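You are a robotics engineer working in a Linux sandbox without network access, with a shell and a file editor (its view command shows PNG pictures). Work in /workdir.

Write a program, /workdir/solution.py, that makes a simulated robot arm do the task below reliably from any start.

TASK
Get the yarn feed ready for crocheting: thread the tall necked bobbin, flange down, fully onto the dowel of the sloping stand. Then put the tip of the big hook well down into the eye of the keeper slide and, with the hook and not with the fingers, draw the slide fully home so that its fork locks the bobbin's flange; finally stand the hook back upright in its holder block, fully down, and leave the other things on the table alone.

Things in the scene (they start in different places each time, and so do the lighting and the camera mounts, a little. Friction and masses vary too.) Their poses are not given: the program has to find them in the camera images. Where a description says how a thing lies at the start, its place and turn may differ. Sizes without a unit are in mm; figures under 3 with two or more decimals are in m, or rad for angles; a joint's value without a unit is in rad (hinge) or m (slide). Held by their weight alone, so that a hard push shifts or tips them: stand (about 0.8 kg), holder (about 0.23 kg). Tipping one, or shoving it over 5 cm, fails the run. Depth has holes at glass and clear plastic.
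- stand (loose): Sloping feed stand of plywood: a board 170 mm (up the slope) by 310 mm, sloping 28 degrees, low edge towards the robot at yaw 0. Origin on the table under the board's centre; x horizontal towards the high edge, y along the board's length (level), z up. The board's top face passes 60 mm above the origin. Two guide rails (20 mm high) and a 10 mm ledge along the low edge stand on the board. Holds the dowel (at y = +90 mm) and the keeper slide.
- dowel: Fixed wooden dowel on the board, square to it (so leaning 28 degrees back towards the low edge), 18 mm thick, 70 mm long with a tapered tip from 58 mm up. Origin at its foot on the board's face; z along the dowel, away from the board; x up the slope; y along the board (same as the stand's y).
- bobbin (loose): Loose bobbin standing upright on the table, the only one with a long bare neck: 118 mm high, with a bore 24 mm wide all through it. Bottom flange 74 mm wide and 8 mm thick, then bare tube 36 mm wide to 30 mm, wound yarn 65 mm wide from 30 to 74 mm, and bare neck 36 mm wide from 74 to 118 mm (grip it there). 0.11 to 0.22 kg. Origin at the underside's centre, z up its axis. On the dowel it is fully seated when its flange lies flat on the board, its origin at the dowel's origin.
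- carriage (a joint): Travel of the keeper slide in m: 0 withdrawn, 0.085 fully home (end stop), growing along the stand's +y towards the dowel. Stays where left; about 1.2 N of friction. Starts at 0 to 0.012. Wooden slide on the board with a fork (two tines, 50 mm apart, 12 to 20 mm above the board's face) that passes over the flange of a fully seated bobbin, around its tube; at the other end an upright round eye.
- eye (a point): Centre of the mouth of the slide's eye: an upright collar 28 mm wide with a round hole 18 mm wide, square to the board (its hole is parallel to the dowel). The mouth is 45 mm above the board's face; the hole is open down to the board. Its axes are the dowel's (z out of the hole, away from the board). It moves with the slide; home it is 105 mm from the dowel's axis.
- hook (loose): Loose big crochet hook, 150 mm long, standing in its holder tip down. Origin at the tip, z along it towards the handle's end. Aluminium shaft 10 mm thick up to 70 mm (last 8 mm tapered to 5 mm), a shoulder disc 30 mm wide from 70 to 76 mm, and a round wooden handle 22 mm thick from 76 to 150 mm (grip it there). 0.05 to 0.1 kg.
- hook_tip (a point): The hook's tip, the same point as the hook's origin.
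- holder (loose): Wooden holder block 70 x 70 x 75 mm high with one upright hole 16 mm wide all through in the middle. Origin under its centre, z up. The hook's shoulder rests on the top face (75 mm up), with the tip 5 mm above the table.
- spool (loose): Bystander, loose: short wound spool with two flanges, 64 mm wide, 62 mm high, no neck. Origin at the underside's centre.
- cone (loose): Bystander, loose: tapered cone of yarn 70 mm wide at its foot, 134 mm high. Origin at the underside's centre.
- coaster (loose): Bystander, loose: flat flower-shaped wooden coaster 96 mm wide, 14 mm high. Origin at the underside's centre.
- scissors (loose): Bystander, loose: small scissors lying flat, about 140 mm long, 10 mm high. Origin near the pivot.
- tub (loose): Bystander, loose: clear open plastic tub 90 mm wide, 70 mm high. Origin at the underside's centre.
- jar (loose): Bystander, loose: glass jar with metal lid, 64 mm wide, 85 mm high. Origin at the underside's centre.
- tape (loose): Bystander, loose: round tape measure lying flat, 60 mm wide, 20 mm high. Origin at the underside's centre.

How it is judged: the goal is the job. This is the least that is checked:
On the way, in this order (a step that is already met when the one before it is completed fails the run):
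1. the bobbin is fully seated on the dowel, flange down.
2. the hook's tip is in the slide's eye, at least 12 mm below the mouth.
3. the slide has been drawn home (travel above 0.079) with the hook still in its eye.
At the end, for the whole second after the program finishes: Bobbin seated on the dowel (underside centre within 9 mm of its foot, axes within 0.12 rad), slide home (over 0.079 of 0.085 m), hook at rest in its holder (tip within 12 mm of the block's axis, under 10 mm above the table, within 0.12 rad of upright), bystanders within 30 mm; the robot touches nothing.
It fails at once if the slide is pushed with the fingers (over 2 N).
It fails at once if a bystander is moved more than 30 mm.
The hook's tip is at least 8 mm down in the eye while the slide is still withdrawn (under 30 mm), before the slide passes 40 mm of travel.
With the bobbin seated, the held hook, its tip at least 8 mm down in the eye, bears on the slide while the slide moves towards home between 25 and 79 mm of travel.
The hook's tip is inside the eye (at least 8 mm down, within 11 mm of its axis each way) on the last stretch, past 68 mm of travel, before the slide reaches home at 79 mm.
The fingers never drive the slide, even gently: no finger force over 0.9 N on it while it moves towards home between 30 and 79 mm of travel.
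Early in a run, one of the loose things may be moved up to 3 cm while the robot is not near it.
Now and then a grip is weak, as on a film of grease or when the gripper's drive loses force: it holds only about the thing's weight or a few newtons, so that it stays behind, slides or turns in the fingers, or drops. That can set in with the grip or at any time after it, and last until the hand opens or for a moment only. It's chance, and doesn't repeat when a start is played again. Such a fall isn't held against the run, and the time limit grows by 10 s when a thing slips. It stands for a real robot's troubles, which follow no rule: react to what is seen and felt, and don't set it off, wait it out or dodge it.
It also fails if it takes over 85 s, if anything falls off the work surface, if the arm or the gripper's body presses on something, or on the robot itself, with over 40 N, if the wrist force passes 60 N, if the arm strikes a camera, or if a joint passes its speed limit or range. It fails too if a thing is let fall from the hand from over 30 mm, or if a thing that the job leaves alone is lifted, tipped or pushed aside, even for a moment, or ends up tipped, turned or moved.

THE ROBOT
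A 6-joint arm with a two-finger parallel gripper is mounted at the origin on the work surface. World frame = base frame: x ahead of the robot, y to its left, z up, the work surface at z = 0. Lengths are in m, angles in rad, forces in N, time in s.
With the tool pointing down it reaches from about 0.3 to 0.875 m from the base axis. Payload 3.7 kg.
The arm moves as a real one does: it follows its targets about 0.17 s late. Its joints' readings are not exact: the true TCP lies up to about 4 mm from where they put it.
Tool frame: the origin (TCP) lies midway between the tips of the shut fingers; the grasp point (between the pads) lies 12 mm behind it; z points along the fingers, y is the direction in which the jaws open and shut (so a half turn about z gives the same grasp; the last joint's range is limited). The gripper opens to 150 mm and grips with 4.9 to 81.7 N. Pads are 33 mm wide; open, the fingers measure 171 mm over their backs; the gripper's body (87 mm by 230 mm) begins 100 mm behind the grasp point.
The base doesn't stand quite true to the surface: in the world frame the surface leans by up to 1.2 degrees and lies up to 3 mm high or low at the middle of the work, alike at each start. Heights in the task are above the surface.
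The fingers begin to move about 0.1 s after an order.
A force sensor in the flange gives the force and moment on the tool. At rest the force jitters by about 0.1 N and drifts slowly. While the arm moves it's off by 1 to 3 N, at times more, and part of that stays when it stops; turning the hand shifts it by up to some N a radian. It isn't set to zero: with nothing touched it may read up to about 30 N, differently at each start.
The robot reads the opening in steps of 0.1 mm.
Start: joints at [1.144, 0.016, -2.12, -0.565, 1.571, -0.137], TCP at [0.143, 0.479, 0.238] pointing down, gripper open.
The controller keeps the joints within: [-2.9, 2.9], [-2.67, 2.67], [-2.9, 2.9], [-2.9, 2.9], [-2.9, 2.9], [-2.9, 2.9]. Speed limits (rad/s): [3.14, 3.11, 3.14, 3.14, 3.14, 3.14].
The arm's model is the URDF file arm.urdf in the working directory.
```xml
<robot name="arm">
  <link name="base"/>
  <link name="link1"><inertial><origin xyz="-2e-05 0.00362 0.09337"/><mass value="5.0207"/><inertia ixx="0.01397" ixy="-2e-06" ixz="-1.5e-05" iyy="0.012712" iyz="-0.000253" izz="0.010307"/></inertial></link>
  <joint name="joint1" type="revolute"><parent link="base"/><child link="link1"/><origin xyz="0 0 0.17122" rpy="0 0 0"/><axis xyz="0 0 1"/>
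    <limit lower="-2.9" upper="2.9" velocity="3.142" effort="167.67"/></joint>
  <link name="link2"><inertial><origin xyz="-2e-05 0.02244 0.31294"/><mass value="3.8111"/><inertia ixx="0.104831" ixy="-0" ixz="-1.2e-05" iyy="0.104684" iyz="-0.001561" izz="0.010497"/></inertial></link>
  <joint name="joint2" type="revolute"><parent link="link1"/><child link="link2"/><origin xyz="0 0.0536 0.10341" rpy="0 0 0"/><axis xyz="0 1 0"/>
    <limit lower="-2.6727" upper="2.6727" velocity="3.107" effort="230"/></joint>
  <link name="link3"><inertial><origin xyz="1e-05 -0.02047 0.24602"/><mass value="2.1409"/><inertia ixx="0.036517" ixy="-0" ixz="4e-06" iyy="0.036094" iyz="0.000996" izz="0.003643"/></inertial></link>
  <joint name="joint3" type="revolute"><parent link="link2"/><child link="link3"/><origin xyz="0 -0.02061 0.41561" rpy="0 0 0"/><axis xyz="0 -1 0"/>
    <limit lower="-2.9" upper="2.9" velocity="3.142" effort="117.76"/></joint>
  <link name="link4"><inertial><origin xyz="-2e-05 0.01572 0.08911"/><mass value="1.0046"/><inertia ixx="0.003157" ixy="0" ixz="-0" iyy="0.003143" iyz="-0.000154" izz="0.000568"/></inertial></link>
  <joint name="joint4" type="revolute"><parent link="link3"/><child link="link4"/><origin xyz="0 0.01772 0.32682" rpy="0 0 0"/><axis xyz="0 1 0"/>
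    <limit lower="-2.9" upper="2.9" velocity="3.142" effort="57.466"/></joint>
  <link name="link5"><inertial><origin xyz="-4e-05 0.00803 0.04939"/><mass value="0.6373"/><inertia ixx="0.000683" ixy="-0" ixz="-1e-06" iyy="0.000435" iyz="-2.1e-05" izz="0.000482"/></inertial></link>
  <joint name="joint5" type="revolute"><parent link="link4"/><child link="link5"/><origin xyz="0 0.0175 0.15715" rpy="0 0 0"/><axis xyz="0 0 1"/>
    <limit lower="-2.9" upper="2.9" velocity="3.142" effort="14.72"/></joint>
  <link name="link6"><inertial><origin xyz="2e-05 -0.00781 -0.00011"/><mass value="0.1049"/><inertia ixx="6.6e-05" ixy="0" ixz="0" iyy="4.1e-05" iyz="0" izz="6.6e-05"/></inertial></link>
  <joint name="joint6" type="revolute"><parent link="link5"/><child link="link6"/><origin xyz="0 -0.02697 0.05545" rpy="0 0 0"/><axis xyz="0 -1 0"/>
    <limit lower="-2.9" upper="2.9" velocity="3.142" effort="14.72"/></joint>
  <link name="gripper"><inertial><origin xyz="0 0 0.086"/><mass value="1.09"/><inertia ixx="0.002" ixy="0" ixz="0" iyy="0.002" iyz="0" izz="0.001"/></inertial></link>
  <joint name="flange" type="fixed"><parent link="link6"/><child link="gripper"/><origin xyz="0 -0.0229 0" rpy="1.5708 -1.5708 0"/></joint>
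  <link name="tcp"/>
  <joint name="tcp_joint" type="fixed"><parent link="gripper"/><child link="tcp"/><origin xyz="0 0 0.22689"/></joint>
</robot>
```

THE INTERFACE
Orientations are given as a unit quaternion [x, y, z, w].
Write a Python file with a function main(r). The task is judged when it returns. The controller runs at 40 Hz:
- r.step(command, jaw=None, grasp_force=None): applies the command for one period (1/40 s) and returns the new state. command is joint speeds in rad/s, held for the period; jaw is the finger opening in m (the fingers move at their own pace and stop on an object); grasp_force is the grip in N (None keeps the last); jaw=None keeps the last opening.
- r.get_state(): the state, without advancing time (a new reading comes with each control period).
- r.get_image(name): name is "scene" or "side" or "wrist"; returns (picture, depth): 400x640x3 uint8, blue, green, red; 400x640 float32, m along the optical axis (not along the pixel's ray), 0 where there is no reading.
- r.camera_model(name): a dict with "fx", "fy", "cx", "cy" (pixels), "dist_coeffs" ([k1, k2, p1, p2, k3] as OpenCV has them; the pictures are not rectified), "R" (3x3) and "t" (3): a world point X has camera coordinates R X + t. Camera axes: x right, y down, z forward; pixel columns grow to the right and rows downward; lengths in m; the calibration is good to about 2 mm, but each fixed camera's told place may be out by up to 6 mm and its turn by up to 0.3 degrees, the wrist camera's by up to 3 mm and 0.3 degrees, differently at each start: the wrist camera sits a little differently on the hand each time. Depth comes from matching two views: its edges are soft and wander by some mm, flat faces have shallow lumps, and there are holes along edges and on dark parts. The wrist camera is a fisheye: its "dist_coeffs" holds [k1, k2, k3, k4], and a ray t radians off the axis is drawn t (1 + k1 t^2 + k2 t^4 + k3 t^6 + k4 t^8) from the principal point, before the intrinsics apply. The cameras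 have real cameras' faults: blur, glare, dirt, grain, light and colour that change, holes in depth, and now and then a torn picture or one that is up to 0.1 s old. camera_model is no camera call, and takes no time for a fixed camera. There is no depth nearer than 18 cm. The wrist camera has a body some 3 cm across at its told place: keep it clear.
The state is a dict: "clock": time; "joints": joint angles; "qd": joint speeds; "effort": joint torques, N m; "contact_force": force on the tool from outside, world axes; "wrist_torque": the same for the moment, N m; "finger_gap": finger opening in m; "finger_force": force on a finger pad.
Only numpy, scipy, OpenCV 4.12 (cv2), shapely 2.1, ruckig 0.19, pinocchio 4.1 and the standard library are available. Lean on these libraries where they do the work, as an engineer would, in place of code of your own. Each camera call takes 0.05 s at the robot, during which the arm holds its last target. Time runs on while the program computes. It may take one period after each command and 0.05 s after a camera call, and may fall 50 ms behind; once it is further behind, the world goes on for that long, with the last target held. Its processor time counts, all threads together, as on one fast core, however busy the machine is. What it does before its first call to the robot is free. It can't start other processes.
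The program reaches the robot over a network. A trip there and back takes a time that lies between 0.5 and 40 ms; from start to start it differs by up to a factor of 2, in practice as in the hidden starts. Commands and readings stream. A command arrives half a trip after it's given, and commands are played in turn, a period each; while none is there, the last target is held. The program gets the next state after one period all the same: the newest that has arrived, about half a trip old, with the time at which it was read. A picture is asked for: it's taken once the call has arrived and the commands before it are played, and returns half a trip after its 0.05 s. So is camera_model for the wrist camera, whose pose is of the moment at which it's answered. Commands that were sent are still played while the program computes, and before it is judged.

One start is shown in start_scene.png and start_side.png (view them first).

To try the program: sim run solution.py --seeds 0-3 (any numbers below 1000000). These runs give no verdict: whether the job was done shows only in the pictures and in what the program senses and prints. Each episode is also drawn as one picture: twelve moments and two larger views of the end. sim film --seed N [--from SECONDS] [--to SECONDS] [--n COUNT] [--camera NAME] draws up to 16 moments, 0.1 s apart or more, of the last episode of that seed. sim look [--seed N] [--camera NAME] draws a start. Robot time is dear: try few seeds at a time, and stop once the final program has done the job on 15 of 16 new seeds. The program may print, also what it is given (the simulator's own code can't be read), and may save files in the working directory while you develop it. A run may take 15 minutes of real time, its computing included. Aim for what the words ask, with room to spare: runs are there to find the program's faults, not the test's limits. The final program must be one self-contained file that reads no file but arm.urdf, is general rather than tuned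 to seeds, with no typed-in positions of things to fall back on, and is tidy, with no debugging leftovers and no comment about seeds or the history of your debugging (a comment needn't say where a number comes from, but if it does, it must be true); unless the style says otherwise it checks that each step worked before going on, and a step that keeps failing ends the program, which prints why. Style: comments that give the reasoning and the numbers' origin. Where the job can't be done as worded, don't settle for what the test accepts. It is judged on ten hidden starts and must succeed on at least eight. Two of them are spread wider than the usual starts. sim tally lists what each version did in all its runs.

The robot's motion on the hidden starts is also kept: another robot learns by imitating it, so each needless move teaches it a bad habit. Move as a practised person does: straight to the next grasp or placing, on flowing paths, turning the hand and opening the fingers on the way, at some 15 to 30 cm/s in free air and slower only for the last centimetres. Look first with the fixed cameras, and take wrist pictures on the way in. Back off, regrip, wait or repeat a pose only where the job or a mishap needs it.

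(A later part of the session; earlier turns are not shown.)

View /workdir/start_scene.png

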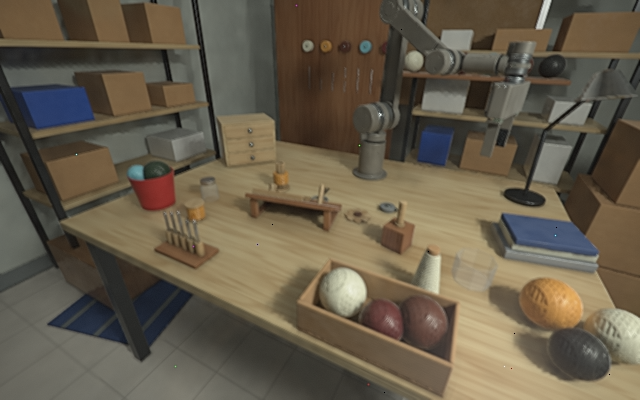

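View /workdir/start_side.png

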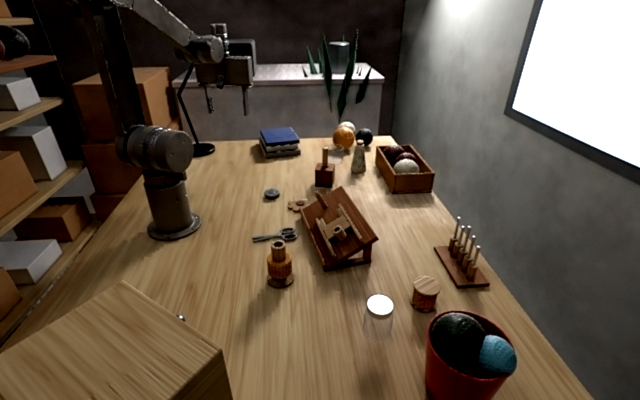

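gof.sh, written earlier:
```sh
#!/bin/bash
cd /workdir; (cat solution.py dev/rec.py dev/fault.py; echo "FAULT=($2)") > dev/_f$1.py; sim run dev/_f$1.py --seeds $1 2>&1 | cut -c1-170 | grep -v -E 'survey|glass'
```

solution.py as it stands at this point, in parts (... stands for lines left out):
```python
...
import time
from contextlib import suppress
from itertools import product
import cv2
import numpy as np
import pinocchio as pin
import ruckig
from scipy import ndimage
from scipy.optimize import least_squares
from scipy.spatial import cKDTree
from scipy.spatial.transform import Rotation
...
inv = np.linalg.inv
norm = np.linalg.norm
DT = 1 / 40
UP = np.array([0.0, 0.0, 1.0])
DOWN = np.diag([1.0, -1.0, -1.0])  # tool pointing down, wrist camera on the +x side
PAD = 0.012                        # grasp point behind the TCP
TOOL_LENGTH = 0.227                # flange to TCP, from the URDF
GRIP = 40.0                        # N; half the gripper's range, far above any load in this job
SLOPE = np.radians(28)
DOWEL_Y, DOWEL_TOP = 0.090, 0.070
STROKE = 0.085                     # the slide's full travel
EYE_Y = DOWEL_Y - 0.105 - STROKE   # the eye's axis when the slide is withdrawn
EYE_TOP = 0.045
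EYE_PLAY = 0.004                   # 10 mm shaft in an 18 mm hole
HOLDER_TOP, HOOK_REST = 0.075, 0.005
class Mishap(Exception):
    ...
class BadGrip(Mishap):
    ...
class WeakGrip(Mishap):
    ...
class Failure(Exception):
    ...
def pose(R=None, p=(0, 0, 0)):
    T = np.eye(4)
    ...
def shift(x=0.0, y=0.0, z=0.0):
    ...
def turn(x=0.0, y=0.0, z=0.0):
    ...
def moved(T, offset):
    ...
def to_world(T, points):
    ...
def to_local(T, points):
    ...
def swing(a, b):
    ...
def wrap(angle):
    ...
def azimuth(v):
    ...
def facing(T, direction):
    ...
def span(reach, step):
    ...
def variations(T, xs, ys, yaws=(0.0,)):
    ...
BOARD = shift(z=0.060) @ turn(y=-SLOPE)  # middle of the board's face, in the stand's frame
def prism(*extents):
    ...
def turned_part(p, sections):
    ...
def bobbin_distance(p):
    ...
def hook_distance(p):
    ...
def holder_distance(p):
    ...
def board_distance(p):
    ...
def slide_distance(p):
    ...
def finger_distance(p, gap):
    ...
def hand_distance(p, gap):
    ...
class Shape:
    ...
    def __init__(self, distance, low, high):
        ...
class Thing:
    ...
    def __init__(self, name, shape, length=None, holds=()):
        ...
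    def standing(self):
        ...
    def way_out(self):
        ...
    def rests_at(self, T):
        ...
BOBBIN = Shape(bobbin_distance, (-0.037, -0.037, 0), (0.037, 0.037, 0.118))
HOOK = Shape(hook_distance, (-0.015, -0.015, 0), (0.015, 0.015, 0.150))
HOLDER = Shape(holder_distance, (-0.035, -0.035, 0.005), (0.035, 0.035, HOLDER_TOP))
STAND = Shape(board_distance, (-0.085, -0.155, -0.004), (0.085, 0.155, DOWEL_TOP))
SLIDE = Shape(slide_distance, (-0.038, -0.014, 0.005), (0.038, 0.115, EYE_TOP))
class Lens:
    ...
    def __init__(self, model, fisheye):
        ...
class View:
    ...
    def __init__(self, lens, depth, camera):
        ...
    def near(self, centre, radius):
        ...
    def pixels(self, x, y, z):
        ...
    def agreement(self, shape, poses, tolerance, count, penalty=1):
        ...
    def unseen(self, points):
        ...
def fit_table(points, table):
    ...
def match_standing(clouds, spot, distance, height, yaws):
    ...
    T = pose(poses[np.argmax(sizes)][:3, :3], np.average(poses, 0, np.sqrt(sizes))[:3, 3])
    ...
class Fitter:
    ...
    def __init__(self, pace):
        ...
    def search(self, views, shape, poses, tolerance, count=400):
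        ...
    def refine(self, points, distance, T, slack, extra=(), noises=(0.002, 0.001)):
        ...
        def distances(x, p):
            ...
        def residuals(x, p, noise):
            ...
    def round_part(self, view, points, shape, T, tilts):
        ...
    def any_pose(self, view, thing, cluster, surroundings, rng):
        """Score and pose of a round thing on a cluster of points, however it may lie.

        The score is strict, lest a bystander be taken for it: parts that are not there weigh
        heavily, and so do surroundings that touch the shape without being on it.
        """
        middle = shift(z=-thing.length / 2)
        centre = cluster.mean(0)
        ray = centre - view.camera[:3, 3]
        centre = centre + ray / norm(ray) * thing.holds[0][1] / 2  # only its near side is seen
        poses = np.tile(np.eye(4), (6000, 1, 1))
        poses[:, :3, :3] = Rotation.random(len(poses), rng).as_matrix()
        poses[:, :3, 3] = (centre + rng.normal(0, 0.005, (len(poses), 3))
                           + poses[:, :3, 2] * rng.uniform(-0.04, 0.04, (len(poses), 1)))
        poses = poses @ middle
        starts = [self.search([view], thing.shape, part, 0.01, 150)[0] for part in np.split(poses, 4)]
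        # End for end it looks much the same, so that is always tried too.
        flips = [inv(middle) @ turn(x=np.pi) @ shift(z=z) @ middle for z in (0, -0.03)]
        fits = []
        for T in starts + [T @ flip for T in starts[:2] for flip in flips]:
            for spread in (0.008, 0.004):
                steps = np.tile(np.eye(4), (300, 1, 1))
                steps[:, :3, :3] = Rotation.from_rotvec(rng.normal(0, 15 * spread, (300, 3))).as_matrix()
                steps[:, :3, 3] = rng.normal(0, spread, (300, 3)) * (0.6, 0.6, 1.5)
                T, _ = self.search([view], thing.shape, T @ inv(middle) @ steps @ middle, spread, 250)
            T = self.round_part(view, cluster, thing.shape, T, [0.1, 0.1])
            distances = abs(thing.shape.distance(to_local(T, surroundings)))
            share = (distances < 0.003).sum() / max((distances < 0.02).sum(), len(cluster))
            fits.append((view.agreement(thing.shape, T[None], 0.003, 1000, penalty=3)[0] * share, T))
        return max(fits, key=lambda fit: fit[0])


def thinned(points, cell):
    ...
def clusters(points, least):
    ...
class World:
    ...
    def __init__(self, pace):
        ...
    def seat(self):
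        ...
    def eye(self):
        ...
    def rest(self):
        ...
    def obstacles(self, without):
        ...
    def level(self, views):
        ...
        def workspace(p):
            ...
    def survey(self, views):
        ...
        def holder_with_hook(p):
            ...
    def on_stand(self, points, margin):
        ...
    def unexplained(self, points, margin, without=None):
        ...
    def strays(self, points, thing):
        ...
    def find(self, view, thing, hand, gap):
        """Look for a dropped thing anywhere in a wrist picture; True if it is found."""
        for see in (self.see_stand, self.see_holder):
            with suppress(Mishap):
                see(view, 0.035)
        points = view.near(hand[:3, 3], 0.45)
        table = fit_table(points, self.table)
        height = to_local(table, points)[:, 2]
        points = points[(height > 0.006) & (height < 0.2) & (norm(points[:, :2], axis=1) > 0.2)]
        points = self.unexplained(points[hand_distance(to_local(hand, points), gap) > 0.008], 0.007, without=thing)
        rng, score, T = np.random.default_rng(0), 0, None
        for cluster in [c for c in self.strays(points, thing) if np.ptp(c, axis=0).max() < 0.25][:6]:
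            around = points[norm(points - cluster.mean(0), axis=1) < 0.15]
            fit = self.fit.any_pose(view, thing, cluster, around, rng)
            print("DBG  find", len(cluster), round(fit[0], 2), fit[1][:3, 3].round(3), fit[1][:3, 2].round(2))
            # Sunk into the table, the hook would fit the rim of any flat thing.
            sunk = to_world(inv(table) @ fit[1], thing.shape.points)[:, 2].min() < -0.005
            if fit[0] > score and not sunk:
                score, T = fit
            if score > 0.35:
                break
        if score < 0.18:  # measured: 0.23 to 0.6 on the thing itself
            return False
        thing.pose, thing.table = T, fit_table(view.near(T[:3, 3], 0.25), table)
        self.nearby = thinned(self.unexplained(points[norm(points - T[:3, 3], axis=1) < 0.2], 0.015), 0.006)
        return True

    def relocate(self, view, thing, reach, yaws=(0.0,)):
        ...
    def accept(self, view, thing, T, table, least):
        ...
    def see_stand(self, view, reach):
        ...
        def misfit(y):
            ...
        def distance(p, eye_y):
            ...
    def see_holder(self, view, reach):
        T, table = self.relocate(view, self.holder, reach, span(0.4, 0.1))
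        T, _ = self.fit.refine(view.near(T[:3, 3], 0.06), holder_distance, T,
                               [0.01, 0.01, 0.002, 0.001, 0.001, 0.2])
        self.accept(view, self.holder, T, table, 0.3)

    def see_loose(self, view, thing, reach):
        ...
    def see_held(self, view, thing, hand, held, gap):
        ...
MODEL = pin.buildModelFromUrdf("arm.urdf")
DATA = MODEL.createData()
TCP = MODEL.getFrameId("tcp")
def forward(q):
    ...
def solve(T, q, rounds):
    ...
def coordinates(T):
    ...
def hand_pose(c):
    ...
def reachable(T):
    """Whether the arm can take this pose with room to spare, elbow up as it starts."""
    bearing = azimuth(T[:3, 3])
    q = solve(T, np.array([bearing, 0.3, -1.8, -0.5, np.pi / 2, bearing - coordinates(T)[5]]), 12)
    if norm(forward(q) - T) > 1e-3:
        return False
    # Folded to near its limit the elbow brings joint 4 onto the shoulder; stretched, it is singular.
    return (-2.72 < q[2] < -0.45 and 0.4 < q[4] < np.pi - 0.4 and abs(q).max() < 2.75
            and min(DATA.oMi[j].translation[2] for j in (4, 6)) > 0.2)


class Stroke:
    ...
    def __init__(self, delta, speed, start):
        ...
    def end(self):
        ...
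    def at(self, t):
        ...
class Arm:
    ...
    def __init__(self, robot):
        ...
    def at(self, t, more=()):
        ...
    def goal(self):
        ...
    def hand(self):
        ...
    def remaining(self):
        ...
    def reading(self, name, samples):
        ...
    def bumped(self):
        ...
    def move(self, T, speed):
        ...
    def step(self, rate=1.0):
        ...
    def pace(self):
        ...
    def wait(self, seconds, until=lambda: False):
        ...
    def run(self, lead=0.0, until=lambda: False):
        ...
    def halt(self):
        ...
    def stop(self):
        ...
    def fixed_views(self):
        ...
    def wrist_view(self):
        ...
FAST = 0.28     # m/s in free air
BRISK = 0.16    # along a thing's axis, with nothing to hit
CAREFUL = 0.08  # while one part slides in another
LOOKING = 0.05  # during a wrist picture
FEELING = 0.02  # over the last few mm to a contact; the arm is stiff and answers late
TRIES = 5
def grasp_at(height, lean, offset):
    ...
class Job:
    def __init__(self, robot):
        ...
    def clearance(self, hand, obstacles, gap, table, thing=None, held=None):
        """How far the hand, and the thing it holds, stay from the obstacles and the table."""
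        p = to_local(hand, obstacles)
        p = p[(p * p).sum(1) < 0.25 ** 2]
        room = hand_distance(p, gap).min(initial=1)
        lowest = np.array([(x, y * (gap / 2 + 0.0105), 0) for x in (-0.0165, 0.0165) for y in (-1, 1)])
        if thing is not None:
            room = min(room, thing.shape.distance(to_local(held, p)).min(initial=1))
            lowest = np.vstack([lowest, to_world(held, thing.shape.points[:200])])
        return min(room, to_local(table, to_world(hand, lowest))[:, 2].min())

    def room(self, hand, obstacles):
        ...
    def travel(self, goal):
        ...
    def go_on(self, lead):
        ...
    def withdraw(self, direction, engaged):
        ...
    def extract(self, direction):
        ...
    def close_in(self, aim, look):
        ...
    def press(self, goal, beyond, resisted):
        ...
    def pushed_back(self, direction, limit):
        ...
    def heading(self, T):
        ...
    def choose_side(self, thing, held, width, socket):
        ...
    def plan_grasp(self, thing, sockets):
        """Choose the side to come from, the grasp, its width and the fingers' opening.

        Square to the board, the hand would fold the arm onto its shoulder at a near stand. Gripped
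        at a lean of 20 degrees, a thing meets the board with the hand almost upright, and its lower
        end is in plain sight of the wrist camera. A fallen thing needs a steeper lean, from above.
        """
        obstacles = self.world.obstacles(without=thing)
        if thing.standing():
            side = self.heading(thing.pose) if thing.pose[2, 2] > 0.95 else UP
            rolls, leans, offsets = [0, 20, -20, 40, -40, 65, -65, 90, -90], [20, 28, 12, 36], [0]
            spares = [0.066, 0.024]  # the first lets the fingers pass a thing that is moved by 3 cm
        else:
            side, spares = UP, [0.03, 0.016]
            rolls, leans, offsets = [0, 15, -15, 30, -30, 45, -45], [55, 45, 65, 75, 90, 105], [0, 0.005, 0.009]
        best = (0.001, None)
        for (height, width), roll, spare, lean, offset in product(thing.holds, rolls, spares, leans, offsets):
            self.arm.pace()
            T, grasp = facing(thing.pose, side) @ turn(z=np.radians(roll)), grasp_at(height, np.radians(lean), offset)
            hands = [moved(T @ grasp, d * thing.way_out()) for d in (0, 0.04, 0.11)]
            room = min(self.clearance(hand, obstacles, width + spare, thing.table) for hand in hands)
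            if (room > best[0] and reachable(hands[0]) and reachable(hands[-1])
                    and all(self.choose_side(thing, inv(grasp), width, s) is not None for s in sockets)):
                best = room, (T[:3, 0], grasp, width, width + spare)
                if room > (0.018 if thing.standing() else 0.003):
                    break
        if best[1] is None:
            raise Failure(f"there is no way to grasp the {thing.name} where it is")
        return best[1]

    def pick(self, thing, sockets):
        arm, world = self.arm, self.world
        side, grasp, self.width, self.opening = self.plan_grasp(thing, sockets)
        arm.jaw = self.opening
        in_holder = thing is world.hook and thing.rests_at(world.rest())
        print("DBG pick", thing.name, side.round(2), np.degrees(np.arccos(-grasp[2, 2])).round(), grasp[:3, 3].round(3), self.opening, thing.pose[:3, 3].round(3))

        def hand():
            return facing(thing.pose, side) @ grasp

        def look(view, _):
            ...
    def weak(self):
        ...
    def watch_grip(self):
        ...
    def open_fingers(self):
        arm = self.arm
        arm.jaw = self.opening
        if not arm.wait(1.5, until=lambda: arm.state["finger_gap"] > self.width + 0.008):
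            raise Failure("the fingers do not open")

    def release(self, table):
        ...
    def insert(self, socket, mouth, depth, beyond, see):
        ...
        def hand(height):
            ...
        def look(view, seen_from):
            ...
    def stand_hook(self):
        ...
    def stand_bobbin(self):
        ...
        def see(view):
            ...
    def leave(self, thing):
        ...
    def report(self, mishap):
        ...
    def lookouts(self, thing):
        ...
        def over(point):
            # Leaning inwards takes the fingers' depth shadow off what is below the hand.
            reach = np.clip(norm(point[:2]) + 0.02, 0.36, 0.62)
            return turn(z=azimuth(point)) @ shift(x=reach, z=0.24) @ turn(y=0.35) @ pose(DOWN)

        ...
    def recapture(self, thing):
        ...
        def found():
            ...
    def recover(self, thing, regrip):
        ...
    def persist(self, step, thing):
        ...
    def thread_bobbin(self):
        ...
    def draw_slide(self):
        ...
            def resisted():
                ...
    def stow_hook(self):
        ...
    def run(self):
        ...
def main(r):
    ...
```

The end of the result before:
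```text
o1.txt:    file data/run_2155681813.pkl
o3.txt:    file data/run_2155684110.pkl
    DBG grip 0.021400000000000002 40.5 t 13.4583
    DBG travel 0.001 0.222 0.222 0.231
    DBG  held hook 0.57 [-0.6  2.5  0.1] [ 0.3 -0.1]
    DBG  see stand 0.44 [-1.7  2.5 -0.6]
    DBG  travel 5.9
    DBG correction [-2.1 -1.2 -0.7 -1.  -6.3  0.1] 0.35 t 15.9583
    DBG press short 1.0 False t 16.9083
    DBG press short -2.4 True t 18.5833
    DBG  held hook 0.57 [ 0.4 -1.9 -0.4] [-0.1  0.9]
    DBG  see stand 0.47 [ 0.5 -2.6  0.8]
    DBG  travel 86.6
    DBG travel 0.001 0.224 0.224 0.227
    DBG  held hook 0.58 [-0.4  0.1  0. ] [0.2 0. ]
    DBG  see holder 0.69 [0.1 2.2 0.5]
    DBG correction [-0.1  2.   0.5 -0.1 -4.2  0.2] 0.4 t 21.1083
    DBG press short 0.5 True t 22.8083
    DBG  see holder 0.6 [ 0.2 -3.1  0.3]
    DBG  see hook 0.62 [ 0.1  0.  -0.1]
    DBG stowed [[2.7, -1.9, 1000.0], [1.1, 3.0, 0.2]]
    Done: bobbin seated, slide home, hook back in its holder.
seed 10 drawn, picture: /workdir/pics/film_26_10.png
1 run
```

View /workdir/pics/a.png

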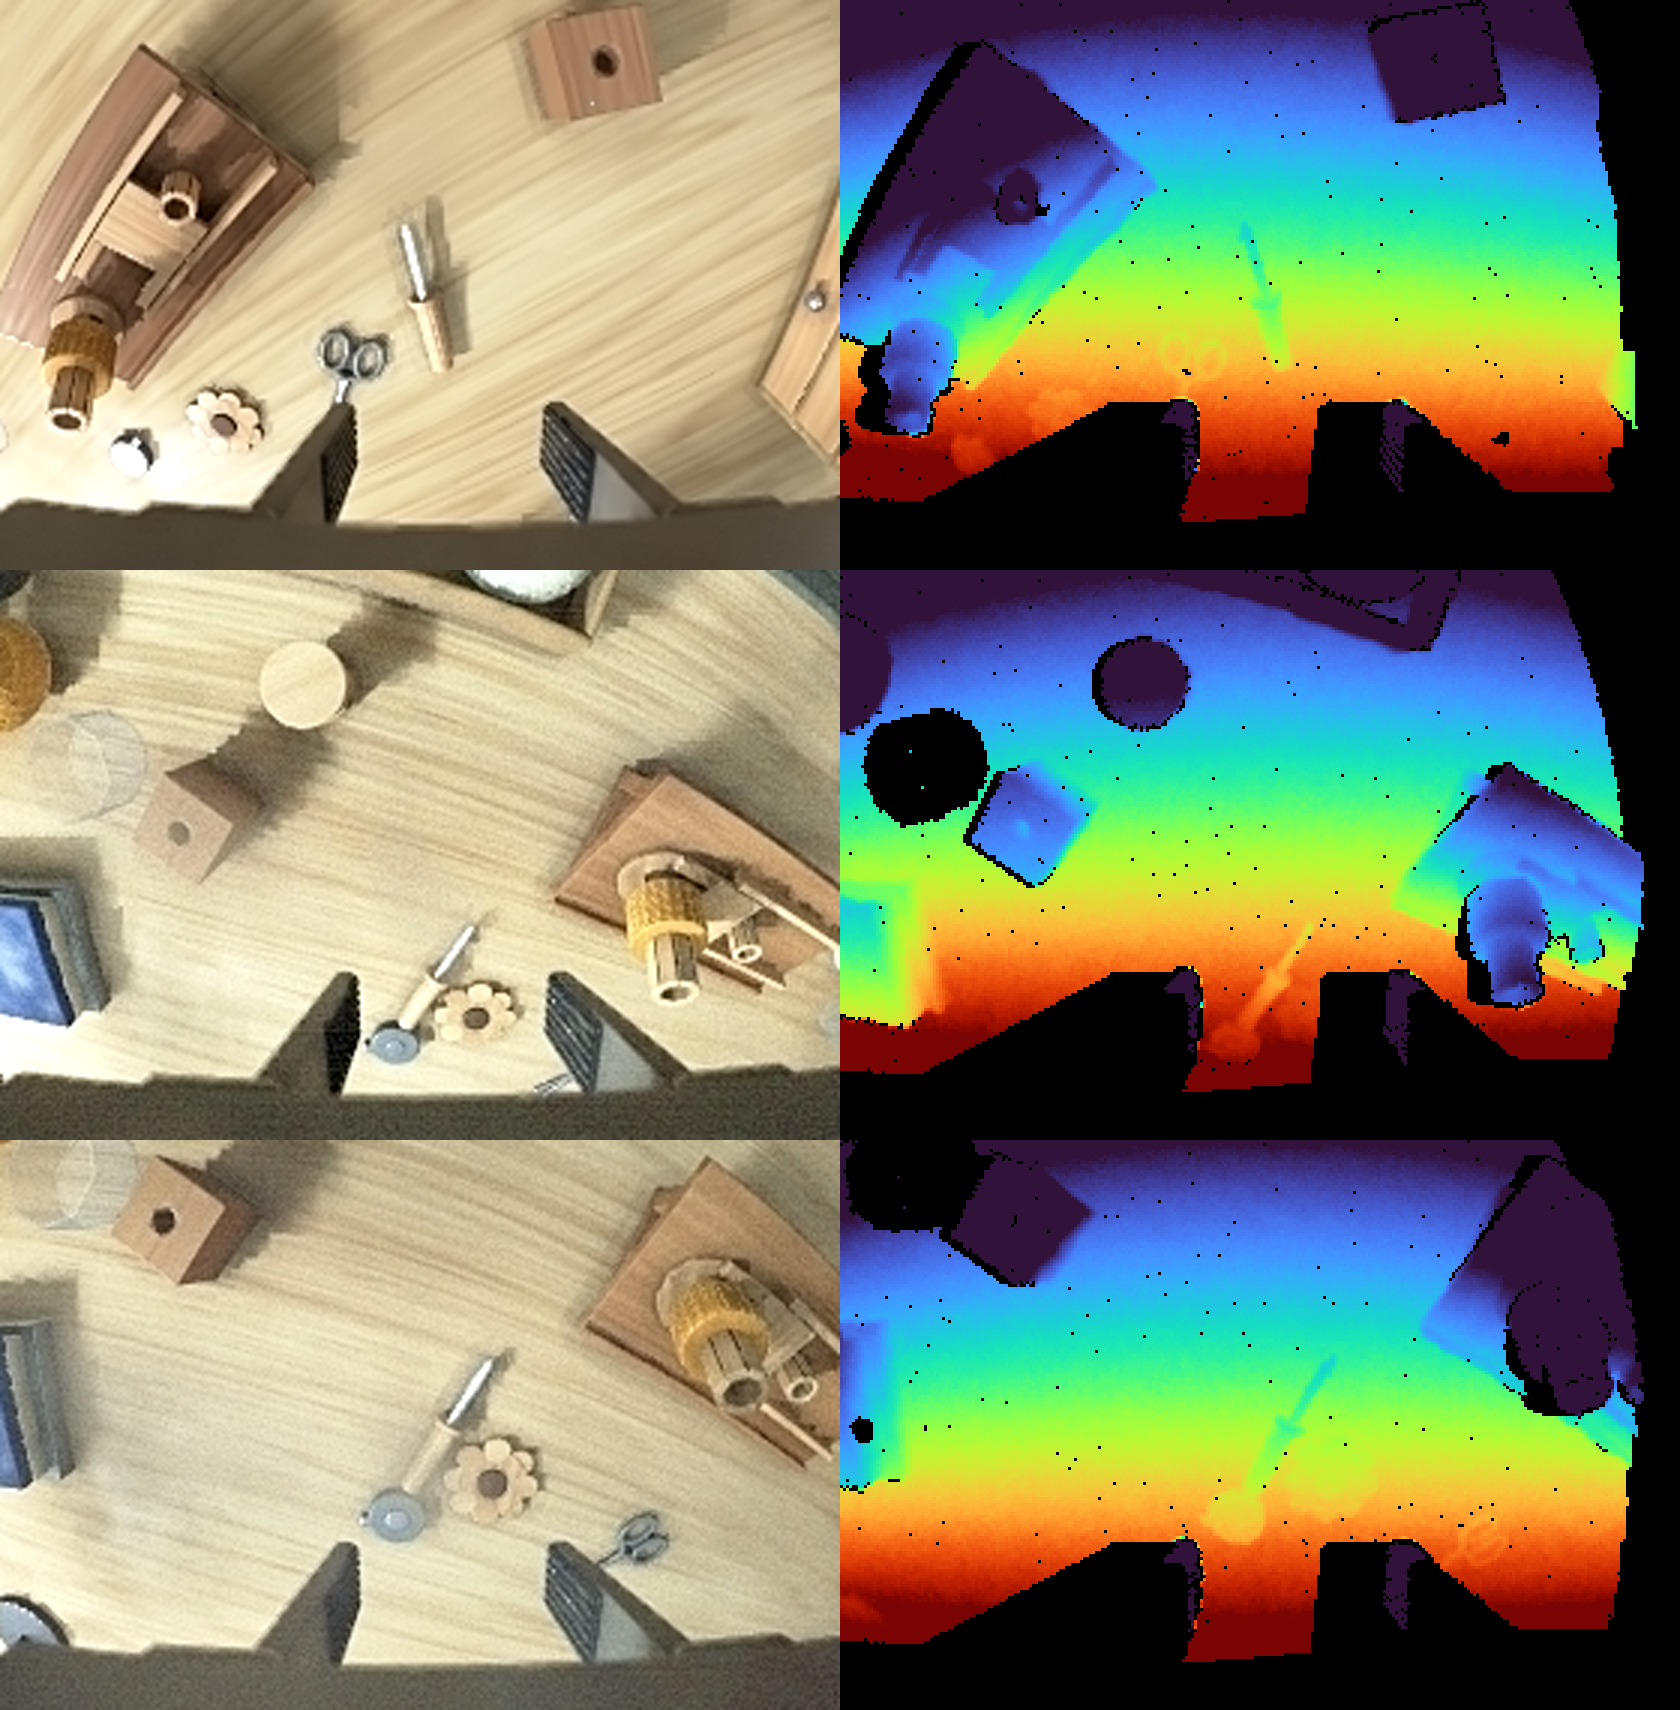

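```bash
cd /workdir; cat > dev/t8.py <<'E'
import sys; sys.path.insert(0,'.')
from solution import *
import pickle,glob,io,contextlib,copy
np.set_printoptions(precision=1,suppress=True,linewidth=220,legacy='1.25')
rng=np.random.default_rng(0)
for f in sorted(glob.glob('data/run_2151*')):
    d=pickle.load(open(f,'rb'));log=d['log'];print(f)
    L={n:Lens(d['models'][n],n=='wrist') for n in('scene','side','wrist')}
    mount=inv(forward(log[0][2]['joints']))@L['wrist'].pose
    w=World(lambda:0)
    with contextlib.redirect_stdout(io.StringIO()): w.survey([View(L[p[0]],p[1][1],L[p[0]].pose) for p in d['pics'][:2]])
    ref=None;P0=w.holder.pose
    for i in(-6,-2,-1):
        p=d['pics'][i];H=forward(p[2]['joints']);v=View(L['wrist'],p[1][1],H@mount);o=[]
        for k in range(3):
          with contextlib.redirect_stdout(io.StringIO()):
            w.holder.pose=moved(P0,np.r_[rng.uniform(-.005,.005,2),0]);w.holder.table=w.table;w.see_holder(v,.042);T=w.holder.pose
            if ref is None: w.hook.pose,w.hook.table=w.rest(),w.holder.table;w.see_loose(v,w.hook,0);ref=facing(w.hook.pose,H[:3,0])
          l=to_local(T,v.near(T[:3,3],.06));l=l[(abs(l[:,2]-.075)<.002)&(abs(l[:,:2]).max(1)<.042)];lo,hi=np.percentile(l[:,:2],[1.5,98.5],axis=0)
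          T2=T@shift(*(lo+hi)/2);o+=[to_local(ref,T[:3,3])[:2]*1e3,to_local(ref,T2[:3,3])[:2]*1e3,'|']
        print('  ',i,*o,(hi-lo)*1e3)
E
OMP_NUM_THREADS=1 python3 dev/t8.py
```

```text
data/run_2151289735.pkl
   -6 [2.7 5.7] [2.1 0.2] | [0.5 0.2] [2.1 0.1] | [1.1 1.7] [2.1 0.2] | [65.5 65.7]
   -2 [0.4 0.4] [1.7 0.2] | [0.4 0.3] [1.8 0.2] | [0.4 0.3] [1.7 0.2] | [65.4 65.5]
   -1 [ 1.7 -0.3] [3.7 0.5] | [3.6 4.9] [3.7 0.5] | [ 1.7 -0.3] [3.7 0.5] | [66.1 65.7]
data/run_2151291484.pkl
   -6 [0.4 0.6] [2.3 0.8] | [0.4 0.9] [2.3 0.8] | [0.4 0.5] [2.3 0.8] | [64.2 64.7]
   -2 [0.  0.2] [2.4 1.2] | [0.  0.2] [2.3 1.2] | [0.  0.2] [2.3 1.2] | [64.9 63.2]
   -1 [ 1.3 -0. ] [3.3 0.6] | [1.2 1.1] [3.3 0.6] | [1.3 0.9] [3.4 0.7] | [66.1 65.1]
data/run_2151291896.pkl
   -6 [ 0.8 -0. ] [2.1 0.1] | [ 0.8 -0. ] [2.2 0.1] | [ 0.8 -0. ] [2.1 0.1] | [65.3 66.7]
   -2 [ 0.4 -0.2] [1.9 0.1] | [ 0.3 -0.2] [1.9 0.1] | [ 0.3 -0.2] [1.9 0.1] | [64.7 65.7]
   -1 [ 1.3 -0.1] [ 2.7 -0.1] | [ 1.2 -0.1] [ 2.7 -0.1] | [ 1.3 -0.1] [ 2.7 -0.1] | [65.6 66.4]
data/run_2151292021.pkl
   -6 [0.5 1.9] [1.7 1.4] | [0.6 1.5] [1.7 1.4] | [0.8 0.9] [1.7 1.4] | [66.2 66. ]
   -2 [0.1 0.6] [1.5 1.3] | [0.2 0.5] [1.5 1.5] | [0.2 0.2] [1.5 1.3] | [65.4 64.9]
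   -1 [1.7 0.7] [3.6 1.3] | [1.7 0.6] [3.6 1.3] | [1.6 0.9] [3.6 1.3] | [64.5 65.4]
data/run_2151600730.pkl
   -6 [0.2 0.5] [1.  0.6] | [0.1 0.5] [1.  0.7] | [0.2 0.5] [1.  0.7] | [65.9 66.1]
   -2 [0.2 0.1] [1.3 1. ] | [0.2 0.1] [1.3 0.9] | [0.3 0. ] [1.3 0.9] | [65.5 65.8]
   -1 [ 1.1 -0.1] [2.6 1.2] | [ 1.1 -0.1] [2.6 1.2] | [ 1.1 -0.1] [2.6 1.2] | [65.2 67.4]
data/run_2151625138.pkl
   -6 [ 1.4 -0.9] [3.  1.6] | [ 1.2 -0.6] [2.9 1.6] | [ 1.4 -0.9] [2.9 1.6] | [63.7 66. ]
   -2 [1.4 0.1] [2.5 1.6] | [ 1.6 -0.3] [2.5 1.6] | [1.4 0.1] [2.5 1.6] | [64.7 65.7]
   -1 [ 2.6 -2.3] [3.6 1.2] | [ 2.5 -2.2] [3.6 1.2] | [ 2.5 -2.3] [3.6 1.2] | [64.6 66.3]
```

```bash
cd /workdir; python3 - <<'E'
s=open('solution.py').read()
def rep(a,b):
    global s
    assert s.count(a)>=1,a
    s=s.replace(a,b)
def between(a,b,new):
    global s
    i=s.index(a);j=s.index(b,i);s=s[:i]+new+s[j:]
between("        T, _ = self.fit.refine(view.near(T[:3, 3], 0.06), holder_distance","        self.accept(view, self.holder",'''        points = view.near(T[:3, 3], 0.06)
        T, _ = self.fit.refine(points, holder_distance, T, [0.01, 0.01, 0.002, 0.001, 0.001, 0.2], noises=(0.002,))
        # With only one side in sight the fit can slide along it; the top face's outline stops that.
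        top = to_local(T, points)
        top = top[(abs(top[:, 2] - HOLDER_TOP) < 0.002) & (abs(top[:, :2]).max(1) < 0.045), :2]
        if len(top) > 100:
            low, high = np.percentile(top, [1.5, 98.5], axis=0)
            T = T @ shift(*np.where(high - low > 0.06, (low + high) / 2, 0))
        T, _ = self.fit.refine(points, holder_distance, T, [0.0005, 0.0005, 0.002, 0.001, 0.001, 0.2], noises=(0.001,))
''')
rep("max((distances < 0.02).sum(), len(cluster))","max((distances < 0.015).sum(), 50)")
rep("rng.uniform(-0.04, 0.04,","rng.uniform(-0.05, 0.05,")
rep('''        for cluster in [c for c in self.strays(points, thing) if''','''        raised = points[to_local(table, points)[:, 2] > 0.016]  # above coaster and scissors
        for cluster in [c for c in self.strays(raised, thing) if''')
rep("shift(x=reach, z=0.24)","shift(x=reach, z=0.27)")
rep("p = p[(p * p).sum(1) < 0.25 ** 2]","p = p[(p * p).sum(1) < 0.33 ** 2]")
rep("and min(DATA.oMi[j].translation[2] for j in (4, 6)) > 0.2)","and min(DATA.oMi[j].translation[2] for j in (4, 6)) > 0.18)")

rep("Choose the side to come from, the grasp, its width and the fingers' opening.","Choose the side to come from, the grasp, its width and the fingers' opening, such that\n        the thing can then be put into each of the sockets. None if there is no such grasp.")
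between("        best = (0.001, None)\n","        arm.jaw = self.opening\n        in_holder",'''        # With the camera on its far side a thing could not be seen into a socket.
        spins = [np.eye(4)] if sockets else [np.eye(4), turn(z=np.pi)]
        fits, best = {}, (0.001, None)
        for spin, (height, width), roll, spare, lean, offset in product(spins, thing.holds, rolls, spares, leans, offsets):
            self.arm.pace()
            T = facing(thing.pose, side) @ turn(z=np.radians(roll))
            grasp = grasp_at(height, np.radians(lean), offset) @ spin
            hands = [moved(T @ grasp, d * thing.way_out()) for d in (0, 0.04, 0.11)]
            if not (fits.get((height, lean), True) and reachable(hands[0]) and reachable(hands[-1])):
                continue
            room = min(self.clearance(hand, obstacles, width + spare, thing.table) for hand in hands)
            if room > best[0]:
                fits[height, lean] = all(self.choose_side(thing, inv(grasp), width, s) is not None for s in sockets)
                if fits[height, lean]:
                    best = room, (T[:3, 0], grasp, width, width + spare)
                    if room > (0.018 if thing.standing() else 0.003):
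                        break
        return best[1]

    def pick(self, thing, sockets):
        plan = self.plan_grasp(thing, sockets)
        if plan is None and not thing.standing():
            self.lay_out(thing)
            plan = self.plan_grasp(thing, sockets)
        self.take(thing, plan)

    def lay_out(self, thing):
        """Move a fallen thing to a free place close by, lying across the arm's line, where it can
        be taken at a useful lean. Pointing away from the base, it leaves the elbow no room."""
        arm = self.arm
        self.take(thing, self.plan_grasp(thing, []))
        obstacles = self.world.obstacles(without=thing)
        here = to_local(thing.table, to_world(thing.pose, UP * thing.length / 2))
        radius = norm(thing.shape.points[:, :2], axis=1).max()
        next_grasp = grasp_at(thing.holds[0][0], np.radians(55), 0.015)
        for dx, dy in sorted(product(span(0.2, 0.04), repeat=2), key=norm):
            middle = here + (dx, dy, radius - here[2])
            for yaw in azimuth(middle) + np.radians([60, -60, 90, -90, 120, -120]):
                arm.pace()
                T = thing.table @ pose(p=middle) @ turn(z=yaw) @ turn(y=-np.pi / 2) @ shift(z=-thing.length / 2)
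                hands = [T @ inv(self.held), T @ next_grasp]
                if (norm(middle[:2]) > 0.42 and thing.shape.distance(to_local(T, obstacles)).min() > 0.035
                        and all(reachable(h) and reachable(moved(h, 0.11 * UP)) for h in hands)
                        and all(self.clearance(moved(h, 0.01 * UP), obstacles, self.opening, thing.table) > 0.005
                                for h in hands)):
                    self.travel(moved(hands[0], 0.05 * UP))
                    self.go_on(lead=0.2)
                    self.press(hands[0], 0.005, self.pushed_back(UP, 4.0))
                    self.release(thing.table)
                    return self.recapture(thing)
        raise Failure(f"there is no room to lay the {thing.name} down")

    def take(self, thing, plan):
        if plan is None:
            raise Failure(f"there is no way to grasp the {thing.name} where it is")
        arm, world = self.arm, self.world
        side, grasp, self.width, self.opening = plan
''')
open('solution.py','w').write(s)
E
dev/gof.sh 8 2,1.7,0.4 > o1.txt & dev/gof.sh 6 2,8.3,0.4 > o2.txt & dev/gof.sh 11 2,2.3,0.4 > o3.txt;  wait; for i in 1 2 3; do head -4 o$i.txt; sed -n '/  At /,$p' o$i.txt | grep -v 'see stand\|  travel\|see holder'; done
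```

```text
seed 8: ran (34.98 s, 3.47 s of it while the program computed)
  peaks (forces smoothed over 0.04 s; joint_speed as a share of its limit): {'wrist_N': 13.75, 'joint_speed': 0.46}
  printed:
    file data/run_2157419943.pkl
    At 14.8 s the grip on the hook has gone weak.
    At 15.0 s the hook slipped out of the fingers.
    DBG  find 97 0.2 [ 0.413 -0.195 -0.   ] [-0.62  0.78  0.01]
    DBG  find 116 0.18 [ 0.684 -0.384  0.136] [-0.04  0.08 -1.  ]
    DBG  find 33 0.06 [ 0.903 -0.197 -0.088] [-0.34 -0.15  0.93]
    DBG travel 0.003 0.269 0.269 0.27
    DBG  find 110 0.01 [ 0.423 -0.23   0.006] [ 0.09 -0.99 -0.08]
    DBG  find 66 0.22 [ 0.702 -0.359 -0.012] [-0.09 -0.23  0.97]
    DBG  find 27 0.1 [ 0.856 -0.217  0.073] [ 0.01  0.2  -0.98]
    DBG travel 0.0018 0.27 0.32 0.27
    DBG  find 215 0.08 [ 0.343 -0.067  0.005] [ 0.52 -0.85 -0.07]
    DBG  find 92 0.28 [ 0.655 -0.381 -0.028] [ 0.22 -0.05  0.97]
    DBG  find 50 0.09 [ 0.919 -0.168 -0.078] [-0.46 -0.31  0.83]
    DBG  find 43 0.12 [ 0.103 -0.514 -0.062] [-0.05 -0.06  1.  ]
    DBG travel 0.001 0.27 0.27 0.27
    DBG travel 0.0151 0.27 0.32 0.27
    DBG  find 41 0.03 [ 0.467 -0.16  -0.   ] [-0.52 -0.86  0.  ]
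    DBG  find 53 0.07 [ 0.854 -0.205  0.052] [ 0.51 -0.49 -0.71]
    DBG  find 51 -0.04 [0.8   0.117 0.044] [0.29 0.9  0.32]
    DBG  find 602 0.15 [ 0.932  0.344 -0.058] [ 0.02 -0.58  0.81]
    DBG travel 0.0732 0.27 0.27 0.27
    DBG  find 60 0.11 [ 0.468 -0.273  0.023] [-0.67  0.74 -0.05]
    DBG  find 35 0.03 [ 0.279  0.214 -0.005] [0.99 0.05 0.11]
    DBG  find 118 0.02 [ 0.874  0.219 -0.01 ] [-0.46  0.13  0.88]
    DBG  find 40 0.13 [ 0.78   0.468 -0.079] [ 0.04 -0.37  0.93]
    DBG  find 190 -0.03 [0.628 0.572 0.112] [-0.17  0.5  -0.85]
    DBG travel 0.0144 0.27 0.32 0.27
    DBG  find 129 0.01 [ 0.531 -0.202  0.   ] [-0.99 -0.17 -0.02]
    DBG  find 58 0.16 [ 0.655 -0.384 -0.013] [ 0.25 -0.04  0.97]
    DBG  find 31 0.11 [ 0.897 -0.148 -0.074] [-0.26 -0.5   0.83]
    DBG  find 48 0.08 [ 0.834 -0.266 -0.094] [ 0.19 -0.06  0.98]
    DBG  find 82 0.19 [ 0.766 -0.669 -0.031] [0.06 0.55 0.83]
    Stopped: the hook is not to be found at rest.
seed 8 drawn, picture: /workdir/pics/film_32_8.png
1 run
seed 6: ran (55.83 s, 4.65 s of it while the program computed)
  peaks (forces smoothed over 0.04 s; joint_speed as a share of its limit): {'wrist_N': 14.21, 'joint_speed': 0.68}
  printed:
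    file data/run_2157421325.pkl
    At 22.7 s the hook slipped out of the fingers.
    DBG  find 89 0.02 [0.432 0.23  0.002] [ 0.34 -0.94 -0.05]
    DBG  find 34 0.09 [ 0.646  0.364 -0.088] [ 0.18 -0.13  0.97]
    DBG  find 75 0.1 [ 0.874  0.276 -0.079] [-0.17  0.18  0.97]
    DBG  find 76 0.03 [0.629 0.6   0.097] [-0.26  0.47 -0.84]
    DBG  find 516 0.06 [0.737 0.596 0.127] [ 0.21  0.61 -0.77]
    DBG  find 55 0.11 [0.284 0.584 0.075] [ 0.73  0.68 -0.08]
    DBG travel 0.0011 0.341 0.42 0.27
    DBG  find 140 0.16 [ 0.319  0.174 -0.004] [ 0.97 -0.16  0.17]
    DBG  find 37 0.09 [ 0.624  0.373 -0.076] [ 0.35 -0.28  0.89]
    DBG  find 127 0.08 [0.876 0.27  0.036] [-0.34  0.85  0.41]
    DBG  find 29 0.07 [0.586 0.723 0.008] [ 0.3  -0.76  0.58]
    DBG travel 0.0011 0.27 0.27 0.27
    DBG  find 219 0.14 [ 0.469 -0.01  -0.005] [-0.32  0.94  0.06]
    DBG  find 66 0.11 [ 0.677  0.371 -0.087] [-0.06 -0.21  0.98]
    DBG  find 40 0.13 [ 0.784  0.298 -0.081] [ 0.01 -0.12  0.99]
    DBG  find 108 0.06 [0.827 0.306 0.07 ] [ 0.3   0.18 -0.94]
    DBG  find 59 0.17 [ 0.787  0.484 -0.072] [-0.03 -0.49  0.87]
    DBG  find 51 0.16 [0.287 0.546 0.064] [0.95 0.31 0.  ]
    DBG travel 0.001 0.27 0.32 0.27
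    DBG  find 47 0.13 [ 0.924  0.264 -0.03 ] [ 0.09 -0.59  0.8 ]
    DBG  find 31 0.1 [ 0.849 -0.217 -0.086] [0.09 0.03 1.  ]
    DBG  find 32 0.06 [ 0.869 -0.323 -0.086] [-0.06  0.31  0.95]
    DBG  find 44 0.08 [ 0.854 -0.362 -0.059] [0.11 0.43 0.9 ]
    DBG travel 0.0752 0.27 0.27 0.27
    DBG  find 27 0.0 [0.472 0.131 0.001] [ 0.99  0.12 -0.07]
    DBG  find 50 0.09 [0.847 0.225 0.065] [0.08 1.   0.05]
    DBG  find 219 0.2 [ 0.934  0.307 -0.044] [ 0.   -0.61  0.79]
    DBG  find 28 0.11 [ 0.856 -0.224 -0.095] [0.04 0.07 1.  ]
    DBG  find 42 0.11 [ 0.863 -0.263  0.113] [ 0.   -0.53 -0.85]
    DBG travel -0.0118 0.27 0.445 0.27
    DBG  find 146 0.35 [0.532 0.145 0.021] [-1.    0.08 -0.04]
    DBG  find 39 0.07 [ 0.654  0.42  -0.074] [ 0.11 -0.46  0.88]
    DBG  find 142 0.05 [0.861 0.265 0.025] [-0.18  0.86  0.48]
    DBG  find 31 0.13 [ 0.777  0.452 -0.074] [ 0.05 -0.45  0.89]
    DBG  see hook 0.51 [ 1.2  0.8 -1.3]
    DBG pick hook [-0.03  0.    1.  ] 105.0 [-0.003  0.     0.121] 0.038 [0.533 0.146 0.019]
    DBG travel 0.0346 0.27 0.093 0.093
    DBG  see hook 0.69 [-0.2  0.2  0. ]
    DBG correction [  0.    2.9  -0.8   5.2  -7.  -22.4] 0.4 t 38.775
    DBG  see hook 0.69 [0.1 0.2 0.3]
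    DBG grip 0.0207 40.1 t 39.775
    DBG travel 0.001 0.068 0.065 0.065
    DBG press short -1.5 True t 42.25
    DBG  find 852 0.0 [ 0.547  0.21  -0.003] [-0.96 -0.29 -0.03]
    DBG  find 28 0.08 [0.658 0.312 0.042] [ 0.27  0.63 -0.72]
    DBG travel 0.001 0.054 0.054 0.27
    DBG  find 182 0.5 [0.519 0.148 0.02 ] [-0.8   0.6  -0.04]
    DBG  see hook 0.48 [ 0.2 -1.8 -0.3]
    DBG pick hook [-0.03  0.02  1.  ] 75.0 [-0.003  0.     0.133] 0.038 [0.519 0.146 0.02 ]
    DBG travel 0.0346 0.27 0.092 0.092
    DBG  see hook 0.57 [0.1 2.5 0.2]
    DBG correction [-0.8  1.2 -0.2  0.8 -4.2 12. ] 0.4 t 48.05
    DBG  see hook 0.68 [0.5 0.  0.5]
    DBG grip 0.020900000000000002 40.1 t 49.05
    DBG travel 0.001 0.052 0.127 0.252
    DBG  held hook 0.64 [-2.3  2.3 -0.5] [ 0.7 -1.1]
    DBG correction [  3.5  -2.   -1.4 -13.4  -5.   -5.2] 0.4 t 51.65
    DBG press short -0.3 True t 53.375
    DBG  see hook 0.59 [-0.4  0.9 -0.1]
    DBG stowed [[-6.1, -7.8, 1000.0], [2.0, -0.0, -0.2]]
    Done: bobbin seated, slide home, hook back in its holder.
seed 6 drawn, picture: /workdir/pics/film_31_6.png
1 run
seed 11: stopped at 36.54 s: the force at the wrist passed 60 N (36.54 s, 5.96 s of it while the program computed)
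  peaks (forces smoothed over 0.04 s; joint_speed as a share of its limit): {'wrist_N': 68.36, 'joint_speed': 0.6}
  printed:
    Traceback (most recent call last):
    At 15.1 s the grip on the hook has gone weak.
    DBG travel 0.0046 0.224 0.224 0.231
    At 15.3 s the hook slipped out of the fingers.
    DBG travel 0.003 0.258 0.258 0.27
    DBG  find 85 0.17 [ 0.738 -0.365 -0.05 ] [-0.06 -0.09  0.99]
    DBG travel 0.0055 0.27 0.295 0.27
    DBG  find 160 0.01 [ 0.238 -0.12  -0.001] [-0.64 -0.77 -0.  ]
    DBG  find 397 0.19 [ 0.097 -0.509  0.201] [-0.09 -0.04 -1.  ]
    DBG  see hook 0.48 [ 3.4 -0.6 -3.8]
    DBG  find 414 0.2 [ 0.103 -0.513  0.214] [-0.14  0.   -0.99]
    DBG  find 155 0.0 [ 0.152 -0.158  0.006] [ 0.67 -0.73 -0.1 ]
    DBG  see hook 0.56 [ 2.6 -1.6  2.7]
    DBG  find 416 0.24 [ 0.103 -0.513  0.22 ] [-0.13  0.01 -0.99]
    DBG  find 166 0.0 [ 0.164 -0.167  0.005] [ 0.64 -0.77 -0.09]
    DBG  see hook 0.56 [  4.5  -3.9 -12.7]
    DBG  find 417 0.23 [ 0.106 -0.514  0.219] [-0.16  0.01 -0.99]
    DBG  find 166 0.01 [ 0.255 -0.23   0.001] [-0.97  0.26 -0.02]
    DBG  see hook 0.59 [ 2.9 -3.4 -1.3]
    DBG  find 408 0.21 [ 0.108 -0.515  0.222] [-0.19  0.02 -0.98]
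    DBG  find 165 0.0 [ 0.162 -0.16   0.006] [ 0.64 -0.77 -0.09]
    DBG  see hook 0.56 [ -3.1   1.8 -17.2]
    DBG  find 416 0.2 [ 0.108 -0.515  0.212] [-0.18  0.02 -0.98]
    DBG  find 164 0.0 [ 0.157 -0.159  0.006] [ 0.63 -0.77 -0.09]
    DBG  see hook 0.54 [  0.7  -1.2 -12.6]
    DBG  find 411 0.24 [ 0.102 -0.511  0.219] [-0.13 -0.01 -0.99]
    DBG  find 159 0.0 [ 0.167 -0.169  0.002] [ 0.63 -0.78 -0.06]
    DBG  see hook 0.57 [-0.9  0.4 -4.9]
    DBG  find 416 0.24 [ 0.106 -0.516  0.219] [-0.17  0.04 -0.99]
    DBG  find 148 0.03 [ 0.24  -0.241  0.004] [-0.89  0.45 -0.05]
    DBG  see hook 0.56 [  4.9  -2.2 -11.8]
    DBG  find 413 0.22 [ 0.103 -0.512  0.206] [-0.14 -0.   -0.99]
    DBG  find 165 0.0 [ 0.157 -0.168  0.004] [ 0.64 -0.76 -0.07]
    DBG  see hook 0.54 [ 2.3 -2.4  6.1]
    DBG  find 400 0.21 [ 0.108 -0.514  0.21 ] [-0.19  0.01 -0.98]
    DBG  find 159 0.0 [ 0.166 -0.169  0.004] [ 0.64 -0.77 -0.09]
    DBG  see hook 0.58 [ 0.2 -2.3 -6.4]
    DBG  find 408 0.22 [ 0.105 -0.513  0.219] [-0.15 -0.   -0.99]
    DBG  find 147 0.0 [ 0.151 -0.159  0.005] [ 0.66 -0.75 -0.09]
    DBG  see hook 0.57 [  2.9  -4.9 -18.6]
    DBG  find 400 0.2 [ 0.098 -0.508  0.219] [-0.09 -0.03 -1.  ]
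    DBG  find 170 0.01 [ 0.239 -0.231  0.004] [-0.93  0.35 -0.04]
    DBG  see hook 0.56 [ 5.6 -2.7 -2.1]
    DBG  find 403 0.19 [ 0.092 -0.51   0.046] [-0.01 -0.03  1.  ]
    DBG  find 172 0.0 [ 0.157 -0.158  0.006] [ 0.64 -0.77 -0.09]
    DBG  see hook 0.43 [ 4.1 -0.7 23.4]
    DBG  find 409 0.22 [ 0.098 -0.509  0.208] [-0.09 -0.03 -1.  ]
    DBG  find 161 0.01 [ 0.163 -0.173  0.006] [ 0.67 -0.74 -0.1 ]
    DBG  see hook 0.41 [ 7.1 -6.2 -2.3]
    DBG  find 422 0.21 [ 0.102 -0.511  0.212] [-0.13 -0.02 -0.99]
    DBG  find 166 0.0 [ 0.169 -0.172  0.005] [ 0.64 -0.77 -0.09]
    DBG  see hook 0.51 [ 1.7 -2.  -5.7]
    DBG  find 411 0.24 [ 0.105 -0.513  0.218] [-0.16  0.01 -0.99]
    DBG  find 162 0.0 [ 0.163 -0.17   0.004] [ 0.68 -0.73 -0.08]
    DBG  see hook 0.62 [ 2.1 -1.1 -1.5]
    DBG pick hook [-0.99  0.    0.15] 105.0 [-0.012  0.     0.121] 0.052 [ 0.107 -0.514  0.217]
    DBG travel -0.0019 0.27 0.35 0.175
    At 36.5 s the hand bumped into something.
seed 11 drawn, picture: /workdir/pics/film_30_11.png
1 run
```

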